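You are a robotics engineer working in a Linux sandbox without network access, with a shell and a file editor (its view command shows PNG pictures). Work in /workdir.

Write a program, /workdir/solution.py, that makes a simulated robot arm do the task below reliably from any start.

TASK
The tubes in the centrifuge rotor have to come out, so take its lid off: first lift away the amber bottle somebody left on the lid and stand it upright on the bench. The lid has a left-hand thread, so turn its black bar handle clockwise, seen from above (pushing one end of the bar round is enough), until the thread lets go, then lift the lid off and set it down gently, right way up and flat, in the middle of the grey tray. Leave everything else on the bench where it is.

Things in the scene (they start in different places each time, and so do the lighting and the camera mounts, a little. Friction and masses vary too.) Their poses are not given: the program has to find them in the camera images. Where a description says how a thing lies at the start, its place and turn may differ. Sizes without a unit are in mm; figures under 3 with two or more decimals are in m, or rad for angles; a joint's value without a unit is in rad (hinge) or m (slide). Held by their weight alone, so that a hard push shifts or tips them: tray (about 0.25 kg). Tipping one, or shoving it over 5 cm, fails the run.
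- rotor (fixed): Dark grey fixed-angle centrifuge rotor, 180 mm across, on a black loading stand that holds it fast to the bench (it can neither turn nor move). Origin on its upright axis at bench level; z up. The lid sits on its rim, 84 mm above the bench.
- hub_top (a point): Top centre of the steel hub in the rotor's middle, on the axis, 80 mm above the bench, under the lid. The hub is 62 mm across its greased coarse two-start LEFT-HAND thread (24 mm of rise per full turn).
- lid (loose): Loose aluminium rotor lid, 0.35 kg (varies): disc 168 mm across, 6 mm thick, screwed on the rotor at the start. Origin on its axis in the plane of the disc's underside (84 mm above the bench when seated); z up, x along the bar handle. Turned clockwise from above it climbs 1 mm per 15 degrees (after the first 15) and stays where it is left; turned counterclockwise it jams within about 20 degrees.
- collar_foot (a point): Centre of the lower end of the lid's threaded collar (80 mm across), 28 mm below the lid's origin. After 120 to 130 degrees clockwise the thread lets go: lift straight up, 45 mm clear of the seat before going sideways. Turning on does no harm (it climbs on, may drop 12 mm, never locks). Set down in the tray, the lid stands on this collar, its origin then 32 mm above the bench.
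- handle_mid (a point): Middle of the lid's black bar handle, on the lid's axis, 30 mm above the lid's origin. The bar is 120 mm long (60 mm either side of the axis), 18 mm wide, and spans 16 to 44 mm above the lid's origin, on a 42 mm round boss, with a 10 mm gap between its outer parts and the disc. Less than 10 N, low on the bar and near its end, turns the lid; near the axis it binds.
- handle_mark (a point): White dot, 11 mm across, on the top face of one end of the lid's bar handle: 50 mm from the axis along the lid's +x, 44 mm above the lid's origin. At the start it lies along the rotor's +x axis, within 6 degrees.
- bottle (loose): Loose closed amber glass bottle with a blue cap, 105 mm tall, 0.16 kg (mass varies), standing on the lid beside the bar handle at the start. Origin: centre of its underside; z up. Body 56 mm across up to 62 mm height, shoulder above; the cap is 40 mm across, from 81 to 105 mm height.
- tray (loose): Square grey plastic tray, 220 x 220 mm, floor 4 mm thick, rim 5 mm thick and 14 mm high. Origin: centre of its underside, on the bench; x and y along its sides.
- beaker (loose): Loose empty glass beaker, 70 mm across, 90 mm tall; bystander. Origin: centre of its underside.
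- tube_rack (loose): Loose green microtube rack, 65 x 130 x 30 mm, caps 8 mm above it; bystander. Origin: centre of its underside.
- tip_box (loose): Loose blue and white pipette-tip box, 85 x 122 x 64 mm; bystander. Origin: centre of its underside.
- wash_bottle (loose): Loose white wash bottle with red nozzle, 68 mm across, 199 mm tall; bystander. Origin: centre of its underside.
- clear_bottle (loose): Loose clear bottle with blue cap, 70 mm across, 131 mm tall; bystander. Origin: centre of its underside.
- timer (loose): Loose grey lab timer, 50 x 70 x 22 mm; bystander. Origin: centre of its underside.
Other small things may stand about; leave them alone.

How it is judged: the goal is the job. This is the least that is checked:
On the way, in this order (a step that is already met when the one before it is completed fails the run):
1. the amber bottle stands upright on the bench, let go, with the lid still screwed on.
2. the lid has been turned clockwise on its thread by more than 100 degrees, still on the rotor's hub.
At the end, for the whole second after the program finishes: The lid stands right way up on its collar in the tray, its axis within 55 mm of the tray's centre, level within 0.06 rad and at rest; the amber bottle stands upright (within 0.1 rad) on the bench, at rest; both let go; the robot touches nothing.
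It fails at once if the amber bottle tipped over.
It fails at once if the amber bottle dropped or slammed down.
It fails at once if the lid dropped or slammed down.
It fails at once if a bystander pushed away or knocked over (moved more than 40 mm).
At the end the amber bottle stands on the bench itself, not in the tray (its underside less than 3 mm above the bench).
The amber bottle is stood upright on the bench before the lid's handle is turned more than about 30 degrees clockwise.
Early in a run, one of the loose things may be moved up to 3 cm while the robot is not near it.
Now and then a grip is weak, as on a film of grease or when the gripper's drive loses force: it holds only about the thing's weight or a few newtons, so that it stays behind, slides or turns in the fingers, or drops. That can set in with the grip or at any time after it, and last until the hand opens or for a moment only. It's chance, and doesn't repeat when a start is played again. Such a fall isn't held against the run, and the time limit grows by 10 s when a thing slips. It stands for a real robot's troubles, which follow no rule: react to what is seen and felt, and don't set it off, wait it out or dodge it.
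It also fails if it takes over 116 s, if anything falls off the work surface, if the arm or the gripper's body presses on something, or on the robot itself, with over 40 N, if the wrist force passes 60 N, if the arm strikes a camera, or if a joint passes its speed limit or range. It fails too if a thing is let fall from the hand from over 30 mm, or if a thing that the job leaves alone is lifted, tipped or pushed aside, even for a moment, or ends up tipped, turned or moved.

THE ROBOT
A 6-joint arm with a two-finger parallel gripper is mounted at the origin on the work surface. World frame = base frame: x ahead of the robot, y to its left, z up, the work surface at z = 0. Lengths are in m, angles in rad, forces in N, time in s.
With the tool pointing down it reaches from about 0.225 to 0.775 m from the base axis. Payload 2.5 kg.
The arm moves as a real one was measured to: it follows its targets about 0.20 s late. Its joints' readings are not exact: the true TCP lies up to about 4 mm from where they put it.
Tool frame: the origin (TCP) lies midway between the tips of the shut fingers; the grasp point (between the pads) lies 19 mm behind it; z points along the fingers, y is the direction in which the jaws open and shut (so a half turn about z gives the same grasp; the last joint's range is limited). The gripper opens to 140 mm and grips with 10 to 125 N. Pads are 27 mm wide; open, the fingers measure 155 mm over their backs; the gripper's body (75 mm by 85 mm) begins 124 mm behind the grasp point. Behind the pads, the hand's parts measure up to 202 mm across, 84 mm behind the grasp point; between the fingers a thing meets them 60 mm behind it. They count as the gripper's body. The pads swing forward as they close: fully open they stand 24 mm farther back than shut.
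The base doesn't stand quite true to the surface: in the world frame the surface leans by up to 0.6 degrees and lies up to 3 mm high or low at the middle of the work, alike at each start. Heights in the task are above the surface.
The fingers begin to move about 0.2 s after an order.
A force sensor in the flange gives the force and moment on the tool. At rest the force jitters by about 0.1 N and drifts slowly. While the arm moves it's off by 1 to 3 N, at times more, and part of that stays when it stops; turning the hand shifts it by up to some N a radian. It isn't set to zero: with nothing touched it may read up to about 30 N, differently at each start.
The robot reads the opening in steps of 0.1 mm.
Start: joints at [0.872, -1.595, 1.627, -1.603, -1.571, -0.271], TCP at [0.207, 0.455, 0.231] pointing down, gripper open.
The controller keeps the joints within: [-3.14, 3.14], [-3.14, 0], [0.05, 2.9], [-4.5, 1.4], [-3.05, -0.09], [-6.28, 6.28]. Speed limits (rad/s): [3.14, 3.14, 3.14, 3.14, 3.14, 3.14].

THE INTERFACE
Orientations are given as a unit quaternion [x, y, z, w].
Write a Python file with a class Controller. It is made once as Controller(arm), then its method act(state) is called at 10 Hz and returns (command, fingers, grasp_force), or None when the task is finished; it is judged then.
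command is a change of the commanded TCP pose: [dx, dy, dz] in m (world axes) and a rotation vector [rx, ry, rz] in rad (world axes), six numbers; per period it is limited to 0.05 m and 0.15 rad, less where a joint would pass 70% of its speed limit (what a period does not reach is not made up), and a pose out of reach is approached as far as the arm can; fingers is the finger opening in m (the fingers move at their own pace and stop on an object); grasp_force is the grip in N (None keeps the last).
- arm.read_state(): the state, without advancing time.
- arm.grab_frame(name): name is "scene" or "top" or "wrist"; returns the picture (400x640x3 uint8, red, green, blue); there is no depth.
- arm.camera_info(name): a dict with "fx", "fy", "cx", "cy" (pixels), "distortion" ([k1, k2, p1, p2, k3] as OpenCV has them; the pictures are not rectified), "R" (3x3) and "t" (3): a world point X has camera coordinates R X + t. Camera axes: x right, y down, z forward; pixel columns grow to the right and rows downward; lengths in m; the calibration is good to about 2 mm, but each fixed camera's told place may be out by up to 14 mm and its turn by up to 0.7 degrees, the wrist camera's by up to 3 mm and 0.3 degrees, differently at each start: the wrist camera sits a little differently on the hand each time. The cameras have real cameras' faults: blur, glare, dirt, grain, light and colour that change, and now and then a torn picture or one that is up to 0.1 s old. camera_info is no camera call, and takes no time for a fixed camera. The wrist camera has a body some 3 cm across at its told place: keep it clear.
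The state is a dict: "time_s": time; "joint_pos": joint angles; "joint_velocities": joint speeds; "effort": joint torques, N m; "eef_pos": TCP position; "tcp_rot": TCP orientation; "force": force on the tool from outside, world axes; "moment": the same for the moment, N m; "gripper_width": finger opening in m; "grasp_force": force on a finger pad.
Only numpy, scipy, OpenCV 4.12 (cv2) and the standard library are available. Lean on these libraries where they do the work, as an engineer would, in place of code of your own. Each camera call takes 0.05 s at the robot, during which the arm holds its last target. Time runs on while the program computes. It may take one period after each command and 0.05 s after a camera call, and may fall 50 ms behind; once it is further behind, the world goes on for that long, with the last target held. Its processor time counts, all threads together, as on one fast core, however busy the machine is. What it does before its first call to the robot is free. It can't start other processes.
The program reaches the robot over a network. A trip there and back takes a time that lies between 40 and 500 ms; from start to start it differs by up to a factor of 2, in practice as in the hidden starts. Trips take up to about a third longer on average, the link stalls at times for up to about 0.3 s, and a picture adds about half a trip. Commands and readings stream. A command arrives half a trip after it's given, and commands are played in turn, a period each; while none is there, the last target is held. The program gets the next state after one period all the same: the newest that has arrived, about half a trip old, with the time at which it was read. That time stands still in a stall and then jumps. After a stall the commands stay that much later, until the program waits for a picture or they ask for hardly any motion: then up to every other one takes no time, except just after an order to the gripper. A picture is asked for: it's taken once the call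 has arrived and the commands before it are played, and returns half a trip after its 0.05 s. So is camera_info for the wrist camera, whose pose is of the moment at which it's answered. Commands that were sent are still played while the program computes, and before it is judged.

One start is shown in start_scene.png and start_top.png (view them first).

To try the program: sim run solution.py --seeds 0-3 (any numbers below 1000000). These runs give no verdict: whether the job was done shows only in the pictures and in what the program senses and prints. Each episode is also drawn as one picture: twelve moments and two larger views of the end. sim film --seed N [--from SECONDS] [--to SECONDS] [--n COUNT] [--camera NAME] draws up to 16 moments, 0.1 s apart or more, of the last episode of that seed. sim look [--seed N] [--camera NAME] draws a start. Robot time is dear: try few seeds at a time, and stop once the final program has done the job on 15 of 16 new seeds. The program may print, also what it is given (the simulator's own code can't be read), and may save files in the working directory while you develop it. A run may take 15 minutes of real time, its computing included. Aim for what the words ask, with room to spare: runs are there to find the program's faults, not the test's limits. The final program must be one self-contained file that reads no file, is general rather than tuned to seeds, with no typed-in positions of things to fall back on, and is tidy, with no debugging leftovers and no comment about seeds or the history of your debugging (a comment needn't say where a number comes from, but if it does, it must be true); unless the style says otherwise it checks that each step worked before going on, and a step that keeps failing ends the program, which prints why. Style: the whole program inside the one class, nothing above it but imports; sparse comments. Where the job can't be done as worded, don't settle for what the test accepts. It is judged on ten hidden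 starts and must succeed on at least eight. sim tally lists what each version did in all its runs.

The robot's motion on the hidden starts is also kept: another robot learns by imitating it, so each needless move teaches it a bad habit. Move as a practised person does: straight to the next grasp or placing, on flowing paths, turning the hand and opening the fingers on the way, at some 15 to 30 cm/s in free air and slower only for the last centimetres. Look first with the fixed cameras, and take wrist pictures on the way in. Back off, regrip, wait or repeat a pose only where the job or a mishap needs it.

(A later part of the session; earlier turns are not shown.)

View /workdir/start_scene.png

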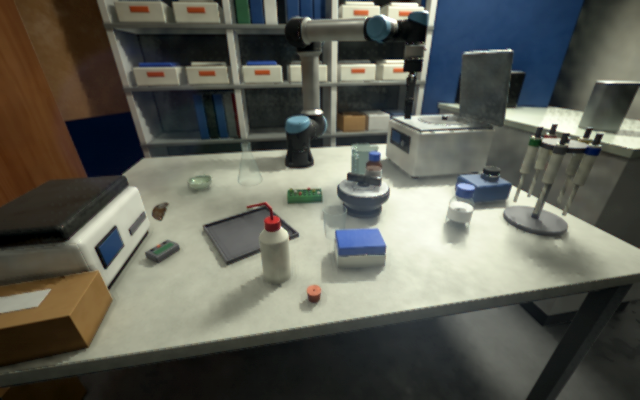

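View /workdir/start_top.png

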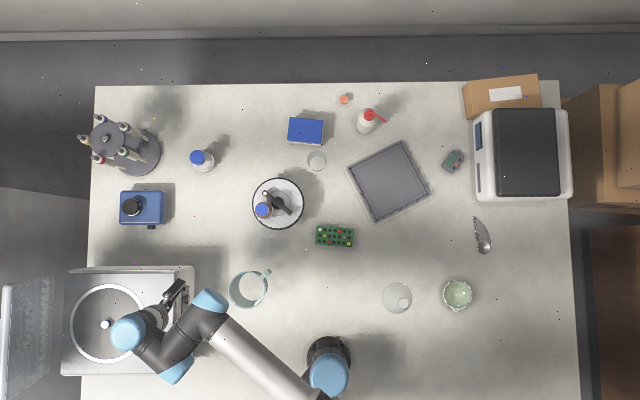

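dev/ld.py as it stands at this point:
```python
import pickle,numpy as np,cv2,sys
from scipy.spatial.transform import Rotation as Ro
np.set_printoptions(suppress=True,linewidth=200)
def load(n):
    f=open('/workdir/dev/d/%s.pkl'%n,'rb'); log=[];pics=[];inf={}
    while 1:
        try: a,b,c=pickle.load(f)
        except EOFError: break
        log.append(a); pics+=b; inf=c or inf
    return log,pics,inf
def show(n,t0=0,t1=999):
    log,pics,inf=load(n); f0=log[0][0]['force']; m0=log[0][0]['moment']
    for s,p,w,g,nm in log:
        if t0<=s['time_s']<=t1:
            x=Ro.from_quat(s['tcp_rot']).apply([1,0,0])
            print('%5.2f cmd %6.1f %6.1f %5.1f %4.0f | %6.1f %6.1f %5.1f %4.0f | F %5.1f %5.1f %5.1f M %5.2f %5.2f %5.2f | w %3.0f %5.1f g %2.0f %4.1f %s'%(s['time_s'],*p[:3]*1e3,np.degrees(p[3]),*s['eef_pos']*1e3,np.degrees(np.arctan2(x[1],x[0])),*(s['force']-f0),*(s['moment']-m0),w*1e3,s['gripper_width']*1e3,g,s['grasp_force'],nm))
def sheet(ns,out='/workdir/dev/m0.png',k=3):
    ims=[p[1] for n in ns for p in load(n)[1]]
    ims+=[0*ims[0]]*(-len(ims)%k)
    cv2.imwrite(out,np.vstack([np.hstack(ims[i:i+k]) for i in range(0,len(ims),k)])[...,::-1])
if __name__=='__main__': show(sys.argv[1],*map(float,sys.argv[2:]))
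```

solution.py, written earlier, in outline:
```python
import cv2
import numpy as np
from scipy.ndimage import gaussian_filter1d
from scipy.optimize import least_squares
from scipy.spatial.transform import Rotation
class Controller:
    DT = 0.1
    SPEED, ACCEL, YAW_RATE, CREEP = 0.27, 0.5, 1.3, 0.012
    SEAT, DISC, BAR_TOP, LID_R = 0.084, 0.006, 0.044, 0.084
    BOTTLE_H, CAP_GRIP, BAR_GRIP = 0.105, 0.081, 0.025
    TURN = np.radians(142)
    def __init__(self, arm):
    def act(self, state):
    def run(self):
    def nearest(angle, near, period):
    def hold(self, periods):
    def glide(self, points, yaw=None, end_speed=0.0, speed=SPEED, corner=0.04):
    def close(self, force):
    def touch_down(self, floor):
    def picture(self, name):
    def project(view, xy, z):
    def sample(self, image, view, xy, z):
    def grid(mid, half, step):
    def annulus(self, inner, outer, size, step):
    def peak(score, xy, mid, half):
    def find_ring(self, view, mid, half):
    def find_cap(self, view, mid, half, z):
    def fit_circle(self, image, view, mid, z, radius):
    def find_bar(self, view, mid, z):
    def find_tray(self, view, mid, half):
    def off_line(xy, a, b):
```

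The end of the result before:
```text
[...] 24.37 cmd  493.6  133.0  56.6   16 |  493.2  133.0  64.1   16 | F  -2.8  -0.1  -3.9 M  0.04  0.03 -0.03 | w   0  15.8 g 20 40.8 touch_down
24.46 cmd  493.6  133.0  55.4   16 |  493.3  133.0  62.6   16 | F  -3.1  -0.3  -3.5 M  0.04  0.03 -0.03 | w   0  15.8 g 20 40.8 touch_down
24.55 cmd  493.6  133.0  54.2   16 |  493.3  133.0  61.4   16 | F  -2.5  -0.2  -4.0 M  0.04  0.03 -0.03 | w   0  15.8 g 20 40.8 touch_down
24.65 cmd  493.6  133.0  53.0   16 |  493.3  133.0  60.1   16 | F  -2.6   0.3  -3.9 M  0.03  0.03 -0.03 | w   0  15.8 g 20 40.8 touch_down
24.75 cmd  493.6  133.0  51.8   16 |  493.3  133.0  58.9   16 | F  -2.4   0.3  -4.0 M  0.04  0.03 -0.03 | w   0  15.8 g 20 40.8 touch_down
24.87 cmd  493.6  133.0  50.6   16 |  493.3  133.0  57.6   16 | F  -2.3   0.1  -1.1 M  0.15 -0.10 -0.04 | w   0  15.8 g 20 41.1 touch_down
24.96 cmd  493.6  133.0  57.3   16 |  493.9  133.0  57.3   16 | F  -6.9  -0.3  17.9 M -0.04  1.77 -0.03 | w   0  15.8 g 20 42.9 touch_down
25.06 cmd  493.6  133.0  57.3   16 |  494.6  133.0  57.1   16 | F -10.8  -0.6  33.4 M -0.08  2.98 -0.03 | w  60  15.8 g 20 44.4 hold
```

```bash
cd /workdir; python3 dev/ld.py a2 6 10.5;python3 dev/ld.py a2 13.5 19 | awk 'NR%2'; python3 dev/ld.py a2 22.5 26; python3 -c "
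import sys; sys.path.insert(0,'dev')
from ld import *
sheet(['a1','a2'])"
```

View /workdir/dev/m0.png

View /workdir/pics/film_30_2.png

```text
 6.02 cmd  442.5 -284.8 171.0  -12 |  442.7 -284.7 176.6  -12 | F  -1.7  -0.7  -0.6 M  0.09 -0.18  0.02 | w   0  85.0 g 20  0.0 close
 6.12 cmd  442.5 -284.8 171.0  -12 |  442.6 -284.7 173.3  -12 | F  -1.6  -0.7  -0.2 M  0.09 -0.18  0.02 | w   0  85.0 g 20  0.0 close
 6.22 cmd  442.5 -284.8 171.0  -12 |  442.5 -284.7 171.8  -12 | F  -1.0  -1.2  -0.1 M  0.08 -0.18  0.03 | w   0  71.0 g 20  0.0 close
 6.32 cmd  442.5 -284.8 171.0  -12 |  442.5 -284.7 171.3  -12 | F  -0.9  -1.5  -0.1 M  0.09 -0.19  0.04 | w   0  46.0 g 20  0.0 close
 6.42 cmd  442.5 -284.8 173.5  -12 |  442.6 -284.9 171.3  -12 | F  -1.1  -1.4   2.6 M -0.01 -0.09  0.03 | w   0  38.6 g 20 21.9 glide
 6.51 cmd  442.5 -284.8 180.8  -12 |  442.6 -284.9 171.3  -12 | F  -1.5  -1.2   3.2 M  0.05 -0.08  0.02 | w   0  38.6 g 20 22.0 glide
 6.62 cmd  442.5 -284.8 193.1  -12 |  442.6 -284.9 171.3  -12 | F  -1.5  -1.3   3.3 M  0.07 -0.07  0.02 | w   0  38.6 g 20 22.0 glide
 6.72 cmd  445.3 -283.8 207.7  -12 |  442.6 -284.9 171.3  -12 | F  -1.2  -1.1   3.1 M  0.06 -0.07  0.02 | w   0  38.6 g 20 22.0 glide
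 6.78 cmd  456.3 -279.8 217.1  -12 |  442.5 -284.8 171.4  -12 | F  -0.9  -1.7  -1.0 M  0.06 -0.18  0.03 | w   0  38.6 g 20 21.7 glide
 6.92 cmd  474.6 -273.2 220.8  -12 |  442.4 -284.6 174.0  -12 | F  -1.3  -1.2  -1.2 M  0.10 -0.20  0.03 | w   0  38.6 g 20 21.7 glide
 7.01 cmd  497.9 -264.8 221.0  -12 |  442.4 -284.6 179.4  -12 | F  -1.0  -1.4  -1.5 M  0.09 -0.20  0.02 | w   0  38.6 g 20 21.7 glide
 7.12 cmd  523.1 -255.8 221.0  -12 |  443.1 -284.5 190.1  -12 | F  -0.9  -0.7  -1.3 M  0.08 -0.13  0.02 | w   0  38.6 g 20 21.7 glide
 7.18 cmd  546.2 -247.4 220.7  -12 |  444.9 -284.0 198.0  -12 | F  -2.6  -1.4  -0.6 M  0.05 -0.08  0.01 | w   0  38.6 g 20 21.7 glide
 7.29 cmd  563.8 -241.1 215.0  -12 |  452.8 -281.4 209.3  -12 | F  -3.0  -2.2  -0.0 M  0.05 -0.04  0.02 | w   0  38.6 g 20 21.7 glide
 7.42 cmd  574.3 -237.3 202.2  -12 |  470.8 -275.2 217.2  -12 | F  -2.1  -2.2  -0.9 M  0.05 -0.07  0.01 | w   0  38.6 g 20 21.7 glide
 7.52 cmd  578.0 -236.0 181.9  -12 |  491.0 -268.2 219.8  -12 | F  -0.9  -1.1  -1.5 M  0.08 -0.12  0.03 | w   0  38.6 g 20 21.7 glide
 7.59 cmd  578.0 -236.0 156.4  -12 |  507.9 -262.2 220.6  -12 | F  -0.7  -1.7   0.4 M  0.08 -0.16  0.03 | w   0  38.6 g 20 21.7 glide
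 7.70 cmd  578.0 -236.0 133.1  -12 |  532.2 -253.5 220.2  -12 | F  -1.0  -0.6  -1.4 M  0.12 -0.25  0.03 | w   0  38.6 g 20 21.7 glide
 7.82 cmd  578.0 -236.0 114.7  -12 |  554.0 -245.4 214.8  -12 | F  -2.0  -1.0   0.4 M  0.14 -0.31  0.02 | w   0  38.6 g 20 21.7 glide
 7.92 cmd  578.0 -236.0 101.2  -12 |  566.7 -240.7 203.8  -12 | F  -1.0  -1.4   0.0 M  0.15 -0.31  0.03 | w   0  38.6 g 20 21.7 glide
 8.00 cmd  578.0 -236.0  92.7  -12 |  572.9 -238.4 189.8  -12 | F  -0.8  -0.8   0.9 M  0.13 -0.30  0.03 | w   0  38.6 g 20 21.7 glide
 8.12 cmd  578.0 -236.0  89.0  -12 |  576.8 -237.1 164.8  -12 | F  -0.6  -0.6   0.6 M  0.09 -0.23  0.03 | w   0  38.6 g 20 21.7 glide
 8.20 cmd  578.0 -236.0  87.8  -12 |  577.7 -236.6 146.5  -12 | F  -1.0  -1.3  -1.0 M  0.09 -0.20  0.02 | w   0  38.6 g 20 21.7 touch_down
 8.32 cmd  578.0 -236.0  86.6  -12 |  578.1 -236.3 123.9  -12 | F  -1.2  -1.0  -1.7 M  0.10 -0.20  0.03 | w   0  38.6 g 20 21.7 touch_down
 8.42 cmd  578.0 -236.0  85.4  -12 |  578.0 -236.1 108.9  -12 | F  -0.3  -1.8  -1.9 M  0.10 -0.18  0.03 | w   0  38.6 g 20 21.7 touch_down
 8.51 cmd  578.0 -236.0  84.2  -12 |  577.9 -236.0  99.2  -12 | F  -1.6  -1.4  -2.0 M  0.09 -0.18  0.03 | w   0  38.6 g 20 21.7 touch_down
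 8.61 cmd  578.0 -236.0  83.0  -12 |  577.9 -235.9  92.9  -12 | F  -1.3  -1.5  -2.2 M  0.09 -0.18  0.03 | w   0  38.6 g 20 21.7 touch_down
 8.72 cmd  578.0 -236.0  81.8  -12 |  577.9 -236.0  89.4  -12 | F  -1.4  -1.3  -1.8 M  0.10 -0.19  0.03 | w   0  38.6 g 20 21.7 touch_down
 8.81 cmd  578.0 -236.0  80.6  -12 |  577.9 -235.9  87.5  -12 | F  -0.9  -2.1  -1.0 M  0.10 -0.18  0.03 | w   0  38.6 g 20 21.7 touch_down
 8.91 cmd  578.0 -236.0  79.4  -12 |  577.9 -236.0  86.0  -12 | F  -1.1  -1.2  -1.0 M  0.09 -0.18  0.04 | w   0  38.6 g 20 21.7 touch_down
 9.01 cmd  578.0 -236.0  78.2  -12 |  577.9 -236.0  84.7  -12 | F  -1.5  -0.9  -0.9 M  0.09 -0.18  0.04 | w   0  38.6 g 20 21.7 touch_down
 9.08 cmd  578.0 -236.0  77.0  -12 |  577.9 -236.0  83.8  -12 | F  -1.2  -0.8  -1.3 M  0.09 -0.18  0.02 | w   0  38.6 g 20 21.7 touch_down
 9.19 cmd  578.0 -236.0  82.5  -12 |  578.0 -236.0  82.5  -12 | F  -1.4  -0.3   5.0 M  0.35 -0.12  0.03 | w   0  38.6 g 20 22.2 touch_down
 9.32 cmd  578.0 -236.0  82.5  -12 |  578.6 -236.4  82.2  -12 | F  -3.1   0.1  15.8 M  0.39  0.27  0.01 | w  70  38.6 g 20 23.0 hold
 9.39 cmd  578.0 -236.0  82.5  -12 |  579.0 -236.6  82.0  -12 | F  -3.5   0.7  23.3 M  0.47  0.46  0.01 | w  70  38.6 g 20 23.5 hold
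 9.51 cmd  578.0 -236.0  82.5  -12 |  579.5 -237.0  81.7  -12 | F  -5.3   1.0  34.8 M  0.78  0.85  0.03 | w  70  38.6 g 20 24.4 hold
 9.62 cmd  578.0 -236.0  82.5  -12 |  579.6 -237.0  81.9  -12 | F  -0.9  -1.4  20.1 M -0.15 -0.61  0.02 | w  70  38.6 g 20 23.3 hold
 9.62 cmd  578.0 -236.0  84.2  -11 |  579.6 -237.0  81.9  -12 | F  -0.9  -1.4  20.1 M -0.15 -0.61  0.02 | w  70  38.6 g 20 23.3 glide
 9.81 cmd  578.0 -236.0  89.4   -9 |  578.2 -236.1  82.2  -12 | F  -1.9  -1.0  -0.4 M  0.11 -0.16  0.02 | w  70  46.4 g 20  0.0 glide
 9.92 cmd  578.0 -236.0  98.1   -6 |  578.0 -236.0  82.3  -12 | F  -1.7  -1.4  -0.1 M  0.10 -0.20  0.02 | w  70  69.5 g 20  0.0 glide
10.00 cmd  578.0 -236.0 110.2   -2 |  578.0 -236.0  82.4  -12 | F  -1.8  -1.1  -0.0 M  0.09 -0.19  0.02 | w  70  70.0 g 20  0.0 glide
10.10 cmd  578.0 -236.0 125.8    3 |  578.0 -236.0  82.5  -12 | F  -1.8  -1.0  -0.5 M  0.09 -0.19  0.02 | w  70  70.0 g 20  0.0 glide
10.22 cmd  578.0 -236.0 144.9    9 |  578.0 -236.0  83.0  -12 | F  -1.6  -1.3  -0.4 M  0.09 -0.19  0.03 | w  70  70.0 g 20  0.0 glide
10.31 cmd  576.6 -236.3 163.6   15 |  577.9 -236.0  84.8  -11 | F  -0.8  -1.4  -1.1 M  0.10 -0.18  0.02 | w  70  70.0 g 20  0.0 glide
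10.41 cmd  570.3 -237.7 177.6   22 |  577.9 -236.0  89.4   -9 | F  -1.7  -1.4  -0.5 M  0.10 -0.18  0.02 | w  70  70.0 g 20  0.0 glide
13.52 cmd  396.0 -275.0 109.0   84 |  396.1 -275.1 123.6   84 | F  -0.1   0.2  -0.1 M -0.04  0.01 -0.00 | w   0  50.0 g 40  0.0 close
13.72 cmd  396.0 -275.0 109.0   84 |  396.0 -275.0 111.7   84 | F   0.1   0.0  -0.9 M -0.04  0.04  0.00 | w   0  50.0 g 40  0.0 close
13.93 cmd  396.0 -275.0 109.4   84 |  396.1 -275.1 109.5   84 | F  -4.7   4.9  24.0 M  1.42  2.19 -0.01 | w   0  15.9 g 40 37.0 
14.10 cmd  396.0 -275.0 109.6   82 |  396.2 -275.2 109.6   85 | F  -0.3   1.5   8.8 M  0.50  0.48 -0.01 | w   0  15.7 g 40 41.2 
14.32 cmd  396.0 -275.0 109.7   77 |  396.2 -275.2 109.6   84 | F   0.2   1.2   6.2 M  0.25  0.27  0.10 | w   0  15.7 g 40 41.0 
14.52 cmd  396.0 -275.0 109.7   70 |  396.1 -275.2 109.7   83 | F   0.4  -0.0   2.5 M -0.04  0.09  0.08 | w   0  15.7 g 40 40.6 
14.71 cmd  396.0 -275.0 110.3   61 |  396.0 -275.1 109.7   80 | F   0.7   0.3   0.7 M -0.03  0.07  0.05 | w   0  15.7 g 40 40.5 
14.93 cmd  396.0 -275.0 110.9   51 |  396.0 -275.0 109.7   74 | F  -0.9   0.1   0.4 M -0.04  0.09  0.05 | w   0  15.7 g 40 40.4 
15.11 cmd  396.0 -275.0 111.7   40 |  395.9 -274.9 109.8   68 | F  -1.4   0.1  -2.1 M -0.04  0.04  0.01 | w   0  15.7 g 40 40.1 
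15.32 cmd  396.0 -275.0 112.4   29 |  395.9 -274.9 110.3   58 | F  -0.3   0.3  -1.6 M -0.02 -0.06  0.01 | w   0  15.7 g 40 40.1 
15.53 cmd  396.0 -275.0 113.2   17 |  395.8 -274.8 110.9   48 | F  -0.8  -1.5  -3.4 M  0.02 -0.04 -0.00 | w   0  15.7 g 40 40.0 
15.71 cmd  396.0 -275.0 114.1    4 |  395.8 -274.8 111.6   38 | F  -0.1  -1.1  -2.5 M  0.03 -0.04 -0.00 | w   0  15.7 g 40 40.0 
15.91 cmd  396.0 -275.0 114.8   -8 |  395.8 -274.8 112.4   26 | F  -0.2   0.2  -2.9 M  0.06 -0.06 -0.00 | w   0  15.7 g 40 40.0 
16.10 cmd  396.0 -275.0 115.6  -19 |  395.8 -274.8 113.1   14 | F  -1.5  -0.1  -3.1 M  0.10 -0.08  0.01 | w   0  15.7 g 40 40.0 
16.32 cmd  396.0 -275.0 116.3  -29 |  395.8 -274.8 114.1    1 | F  -0.9  -0.8  -2.4 M  0.09 -0.09  0.02 | w   0  15.7 g 40 40.1 
16.52 cmd  396.0 -275.0 116.9  -39 |  395.8 -274.8 114.8  -10 | F  -1.8  -1.7  -2.5 M  0.27 -0.05  0.04 | w   0  15.7 g 40 40.1 
16.70 cmd  396.0 -275.0 117.4  -46 |  395.8 -274.7 115.5  -21 | F  -3.0  -0.2  -2.2 M  0.52  0.02  0.06 | w   0  15.7 g 40 40.1 
16.79 cmd  396.0 -275.0 117.8  -52 |  395.8 -274.7 115.8  -25 | F  -2.8  -0.1  -2.4 M  0.69  0.02  0.06 | w   0  15.7 g 40 40.2 
17.12 cmd  396.0 -275.0 118.1  -56 |  395.8 -274.5 116.7  -40 | F  -2.5   2.7  -1.9 M  0.97 -0.12  0.07 | w   0  15.7 g 40 40.2 
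17.32 cmd  396.0 -275.0 118.2  -58 |  395.9 -274.5 117.1  -45 | F  -2.2   2.8  -1.1 M  1.08 -0.24  0.08 | w   0  15.7 g 40 40.2 
17.52 cmd  396.0 -275.0 121.7  -58 |  395.9 -274.5 117.5  -51 | F  -2.3   2.6  -2.0 M  1.15 -0.32  0.09 | w   0  15.7 g 40 40.2 glide
17.73 cmd  396.0 -275.0 125.5  -58 |  395.9 -274.4 117.7  -55 | F  -2.3   2.2  -2.0 M  1.20 -0.43  0.09 | w   0  15.7 g 40 40.2 glide
17.92 cmd  396.0 -275.0 129.0  -58 |  395.9 -274.3 118.1  -57 | F  -1.9   1.8  -4.1 M  1.05 -0.58  0.06 | w   0  15.7 g 40 40.0 glide
18.11 cmd  396.0 -275.0 129.0  -58 |  395.9 -274.4 120.7  -57 | F  -1.5   2.6  -3.8 M  1.03 -0.60  0.07 | w   0  15.7 g 40 40.0 hold
18.32 cmd  396.0 -275.0 129.0  -58 |  395.9 -274.4 124.5  -57 | F  -1.1   2.5  -3.6 M  0.90 -0.53  0.05 | w   0  15.7 g 40 40.0 hold
18.52 cmd  396.0 -275.0 138.9  -58 |  395.7 -274.7 127.7  -57 | F  -3.1   1.4  -4.0 M  0.38 -0.03  0.05 | w   0  15.7 g 40 40.0 glide
18.73 cmd  396.2 -274.5 168.4  -58 |  395.8 -274.8 128.6  -57 | F  -2.5   0.3  -3.5 M  0.16 -0.19  0.05 | w   0  15.7 g 40 40.0 glide
18.93 cmd  405.4 -254.1 192.0  -58 |  395.7 -274.7 132.5  -57 | F  -2.3   0.2  -4.8 M  0.02 -0.29  0.04 | w   0  15.7 g 40 40.0 glide
18.97 cmd  425.4 -209.6 194.0  -58 |  395.7 -274.7 134.8  -58 | F  -2.4   0.7  -4.9 M  0.02 -0.28  0.04 | w   0  15.7 g 40 40.0 glide
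22.62 cmd  574.8  106.8  62.6  -58 |  573.1  105.1  91.4  -57 | F  -2.1  -0.8  -2.6 M  0.03 -0.32  0.04 | w   0  15.7 g 20 40.0 touch_down
22.72 cmd  574.8  106.8  61.4  -58 |  574.0  106.1  80.4  -57 | F  -2.2  -0.0  -3.1 M  0.02 -0.29  0.05 | w   0  15.7 g 20 40.0 touch_down
22.82 cmd  574.8  106.8  60.2  -58 |  574.2  106.5  72.4  -57 | F  -1.9  -0.1  -3.1 M  0.00 -0.29  0.05 | w   0  15.7 g 20 40.0 touch_down
22.90 cmd  574.8  106.8  59.0  -58 |  574.4  106.7  68.2  -57 | F  -2.5  -0.6  -3.3 M  0.00 -0.29  0.05 | w   0  15.7 g 20 40.0 touch_down
22.99 cmd  574.8  106.8  57.8  -58 |  574.4  106.7  65.4  -57 | F  -2.9  -0.4  -3.5 M -0.00 -0.29  0.05 | w   0  15.7 g 20 40.0 touch_down
23.12 cmd  574.8  106.8  56.6  -58 |  574.5  106.8  63.1  -57 | F  -2.9  -0.8  -2.7 M  0.00 -0.28  0.05 | w   0  15.7 g 20 40.0 touch_down
23.20 cmd  574.8  106.8  55.4  -58 |  574.5  106.8  61.9  -57 | F  -2.5  -0.3  -2.6 M  0.00 -0.29  0.06 | w   0  15.7 g 20 40.0 touch_down
23.32 cmd  574.8  106.8  54.2  -58 |  574.5  106.8  60.4  -57 | F  -2.7  -0.3  -2.7 M -0.01 -0.28  0.05 | w   0  15.7 g 20 40.0 touch_down
23.42 cmd  574.8  106.8  59.5  -58 |  574.7  106.8  59.5  -57 | F  -5.0  -0.1   9.4 M  0.03  0.67  0.05 | w   0  15.7 g 20 41.2 touch_down
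23.51 cmd  574.8  106.8  59.5  -58 |  575.3  106.8  59.3  -57 | F  -7.5  -0.7  20.6 M  0.02  1.47  0.05 | w  60  15.7 g 20 42.2 hold
23.61 cmd  574.8  106.8  59.5  -58 |  575.9  106.7  59.1  -57 | F  -9.4  -0.1  32.9 M  0.03  2.37  0.05 | w  60  15.8 g 20 43.4 hold
23.72 cmd  574.8  106.8  59.5  -58 |  576.6  106.7  58.9  -57 | F -13.4  -0.2  47.1 M  0.14  3.47  0.06 | w  60  15.8 g 20 44.8 hold
23.81 cmd  574.8  106.8  59.5  -58 |  576.6  106.7  59.1  -57 | F  -6.4  -0.8  29.7 M  0.07  1.03  0.06 | w  60  15.7 g 20 43.1 hold
23.88 cmd  574.8  106.8  61.7  -58 |  576.3  106.7  59.3  -57 | F   0.4  -0.5  12.0 M  0.12 -1.01  0.04 | w  60  15.7 g 20 41.4 glide
24.00 cmd  574.8  106.8  68.4  -58 |  575.2  106.8  59.3  -58 | F  -2.6  -0.4  -0.2 M -0.02 -0.26  0.05 | w  60  21.6 g 20  0.0 glide
24.12 cmd  574.8  106.8  79.6  -58 |  574.8  106.8  59.3  -57 | F  -2.2  -0.0   0.5 M -0.01 -0.28  0.05 | w  60  50.6 g 20  0.0 glide
24.22 cmd  574.8  106.8  95.2  -58 |  574.8  106.8  59.4  -57 | F  -2.2   0.1   0.4 M -0.01 -0.27  0.05 | w  60  60.0 g 20  0.0 glide
24.31 cmd  574.8  106.8 114.2  -58 |  574.7  106.8  59.8  -57 | F  -2.3  -0.5  -0.2 M -0.00 -0.28  0.05 | w  60  60.0 g 20  0.0 glide
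24.40 cmd  574.8  106.8 129.9  -58 |  574.7  106.8  61.6  -58 | F  -2.3  -0.9  -0.6 M  0.01 -0.29  0.06 | w  60  60.0 g 20  0.0 glide
24.52 cmd  574.8  106.8 141.1  -58 |  574.7  106.8  67.7  -58 | F  -2.7  -0.7  -0.7 M -0.01 -0.29  0.05 | w  60  60.0 g 20  0.0 glide
24.62 cmd  574.8  106.8 147.8  -58 |  574.7  106.8  77.3  -58 | F  -1.9  -0.7  -1.5 M  0.00 -0.29  0.06 | w  60  60.0 g 20  0.0 glide
24.71 cmd  574.8  106.8 150.0  -58 |  574.9  106.7  89.7  -58 | F  -3.4  -1.7  -1.5 M -0.00 -0.29  0.06 | w  60  60.0 g 20  0.0 glide
24.80 cmd  574.8  106.8 150.0  -58 |  575.1  106.7 104.4  -57 | F  -2.1  -0.1  -1.2 M  0.01 -0.30  0.05 | w  60  60.0 g 20  0.0 hold
24.91 cmd  574.8  106.8 150.0  -58 |  575.2  106.7 121.2  -57 | F  -2.4   0.5  -0.0 M  0.00 -0.29  0.06 | w  60  60.0 g 20  0.0 hold
24.99 cmd  574.8  106.8 150.0  -58 |  575.2  106.7 131.8  -57 | F  -2.2   1.0  -0.2 M -0.00 -0.29  0.05 | w  60  60.0 g 20  0.0 hold
25.06 cmd  574.8  106.8 150.0  -58 |  575.2  106.8 138.4  -57 | F  -3.0  -0.1  -0.4 M  0.00 -0.30  0.05 | w  60  60.0 g 20  0.0
```

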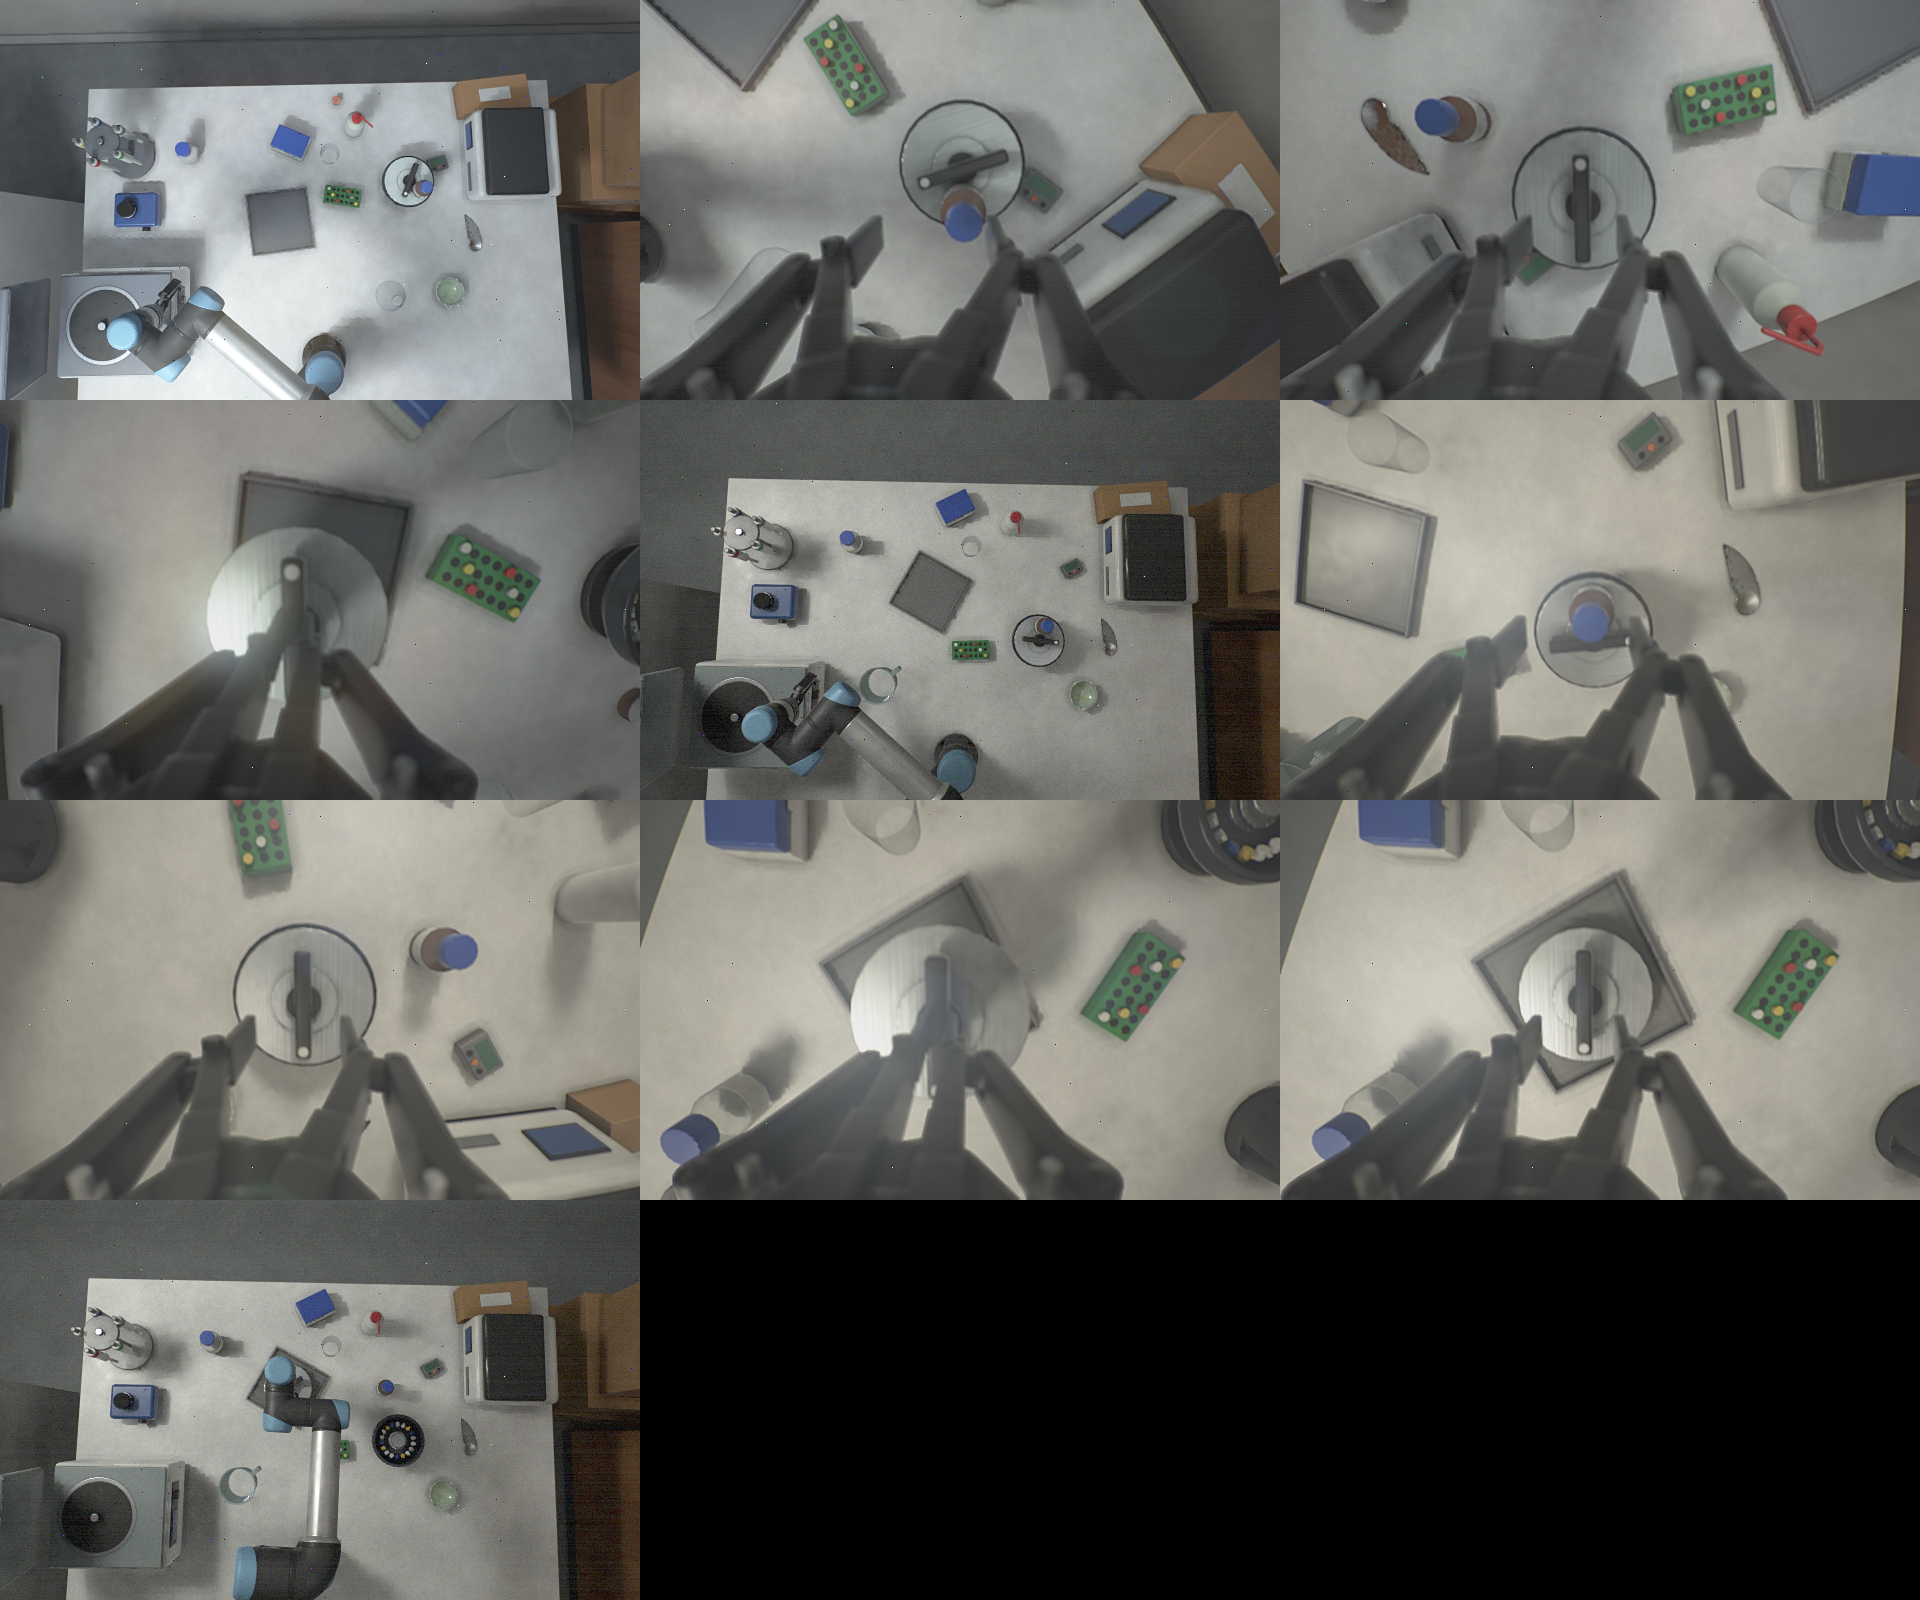

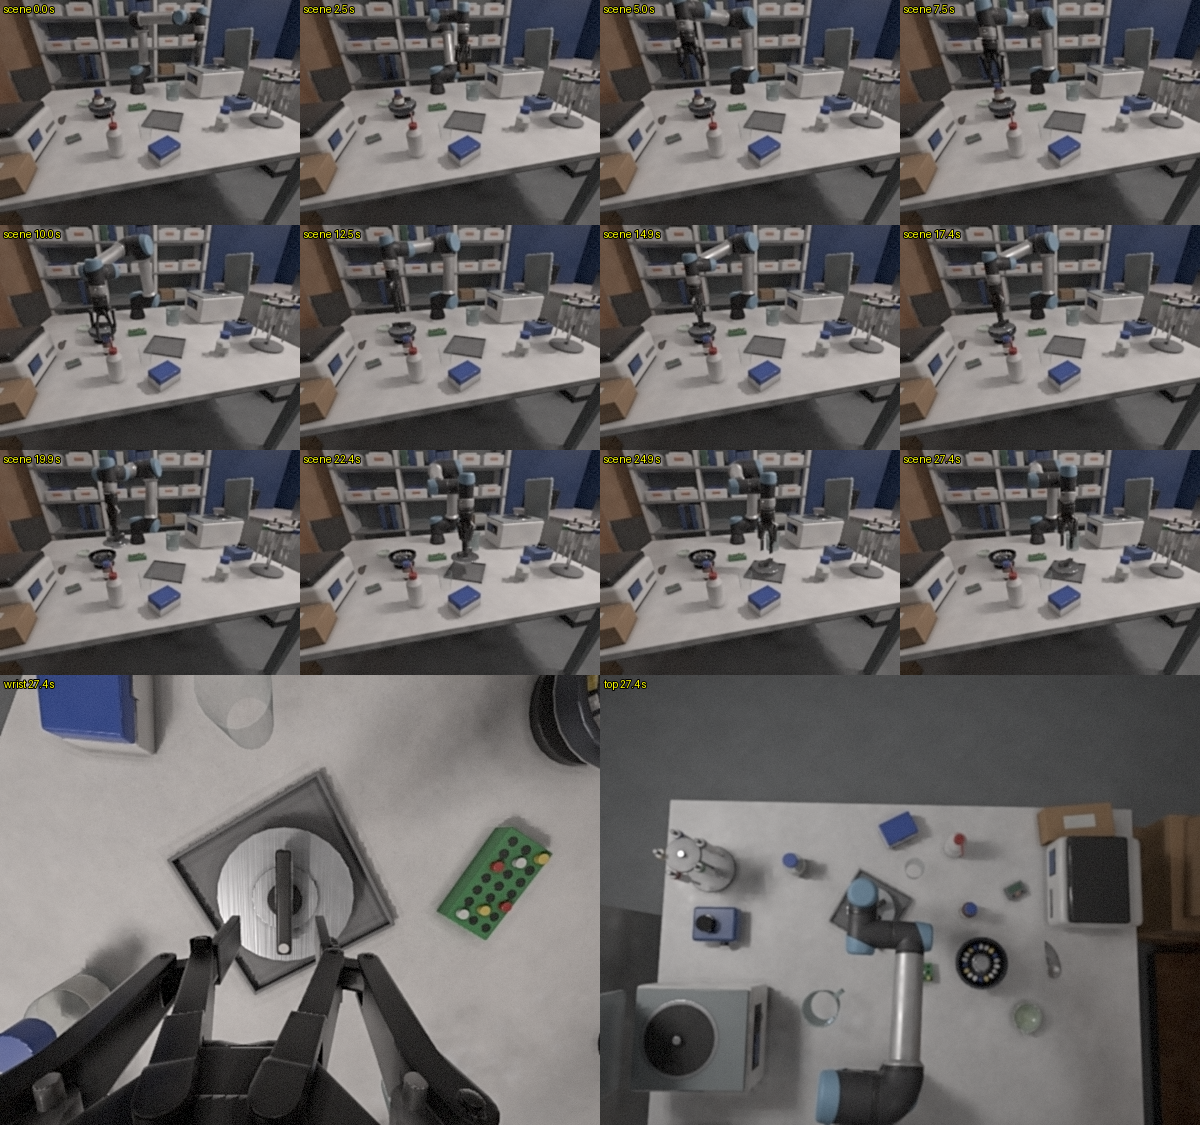

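```bash
cd /workdir; cat > dev/chk.py <<'E'
import sys; sys.path.insert(0,'/workdir'); sys.path.insert(0,'/workdir/dev')
from ld import *
from solution import Controller
C=Controller(None)
def mk(img,c):
    r,g,b=cv2.split(img.astype('f4')); t=r+g+b+30
    return dict(c,grey=np.log(t),blue=(b-(r+g)/2)/t,red=(r-(g+b)/2)/t)
def tri(obs):
    A=[];B=[]
    for c,uv in obs:
        n=cv2.undistortPoints(np.array([[uv]],float),np.array([[c['fx'],0,c['cx']],[0,c['fy'],c['cy']],[0,0,1]]),c['distortion'])[0,0]
        d=c['R'].T@np.r_[n,1]; d/=np.linalg.norm(d); M=np.eye(3)-np.outer(d,d); A.append(M); B.append(M@(-c['R'].T@c['t']))
    return np.linalg.lstsq(np.vstack(A),np.hstack(B),rcond=None)[0]
d=pickle.load(open('dev/d/s1.pkl','rb'))
print('machine corner',tri([(d['wrist_info'],(395,160)),(d['scene_info'],(408,133))]))
for i in range(24):
    d=pickle.load(open('dev/d/s%d.pkl'%i,'rb')); v=mk(d['top'],d['top_info'])
    r=C.find_ring(v,(.5,0),(.35,.55))[0]; t=C.find_tray(v,(.5,0),(.35,.55))[0]
    v2=dict(v,blue=v['red']); w,s=C.find_cap(v2,(.6,0),(.3,.5),.17)
    tear=[]
    for n in ('top','scene'):
        g=cv2.blur(d[n].astype('f4').mean(-1),(5,1)); e=abs(np.diff(g,axis=0)).mean(1); q=e[2:-2]/np.maximum(e[:-4],e[4:]); tear.append((round(float(q.max()),1),int(q.argmax())))
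    print(i,'red',w.round(3),'%.2f'%s,'off path %.3f'%C.off_line(w,r,t),tear)
E
python3 dev/chk.py
```

```text
machine corner [0.30995968 0.47215885 0.21074452]
0 red [0.79  0.002] 0.26 off path 0.286 [(10.9, 79), (2.9, 58)]
1 red [ 0.788 -0.102] 0.25 off path 0.243 [(2.1, 264), (2.4, 68)]
2 red [ 0.822 -0.182] 0.24 off path 0.337 [(2.2, 198), (2.1, 7)]
3 red [ 0.77 -0.17] 0.25 off path 0.270 [(2.1, 195), (2.1, 31)]
4 red [ 0.724 -0.15 ] 0.23 off path 0.183 [(3.2, 201), (2.2, 46)]
5 red [ 0.772 -0.106] 0.19 off path 0.199 [(3.3, 78), (2.2, 86)]
6 red [ 0.804 -0.114] 0.26 off path 0.330 [(2.7, 200), (2.6, 16)]
7 red [ 0.814 -0.12 ] 0.24 off path 0.298 [(2.5, 90), (2.6, 30)]
8 red [ 0.79  -0.158] 0.24 off path 0.213 [(2.4, 86), (2.2, 16)]
9 red [ 0.78 -0.13] 0.23 off path 0.165 [(2.5, 191), (4.0, 71)]
10 red [ 0.778 -0.148] 0.25 off path 0.199 [(3.2, 248), (3.2, 53)]
11 red [ 0.786 -0.164] 0.15 off path 0.316 [(3.9, 194), (3.0, 62)]
12 red [ 0.812 -0.134] 0.23 off path 0.185 [(4.2, 266), (3.2, 87)]
13 red [ 0.798 -0.192] 0.23 off path 0.202 [(2.0, 260), (3.3, 42)]
14 red [ 0.85 -0.04] 0.17 off path 0.197 [(2.2, 84), (3.1, 86)]
15 red [ 0.896 -0.11 ] 0.20 off path 0.283 [(3.0, 260), (2.5, 43)]
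16 red [ 0.834 -0.098] 0.23 off path 0.294 [(2.3, 204), (2.1, 11)]
17 red [ 0.816 -0.096] 0.26 off path 0.298 [(3.5, 255), (3.2, 62)]
18 red [ 0.798 -0.144] 0.22 off path 0.268 [(3.9, 194), (2.5, 43)]
19 red [ 0.766 -0.118] 0.20 off path 0.316 [(20.5, 82), (2.8, 91)]
20 red [ 0.754 -0.204] 0.24 off path 0.272 [(12.2, 76), (4.1, 40)]
21 red [ 0.882 -0.144] 0.23 off path 0.212 [(2.1, 195), (2.4, 23)]
22 red [ 0.75  -0.144] 0.24 off path 0.174 [(2.1, 198), (2.9, 258)]
23 red [ 0.8   -0.222] 0.13 off path 0.265 [(2.3, 224), (2.4, 95)]
```

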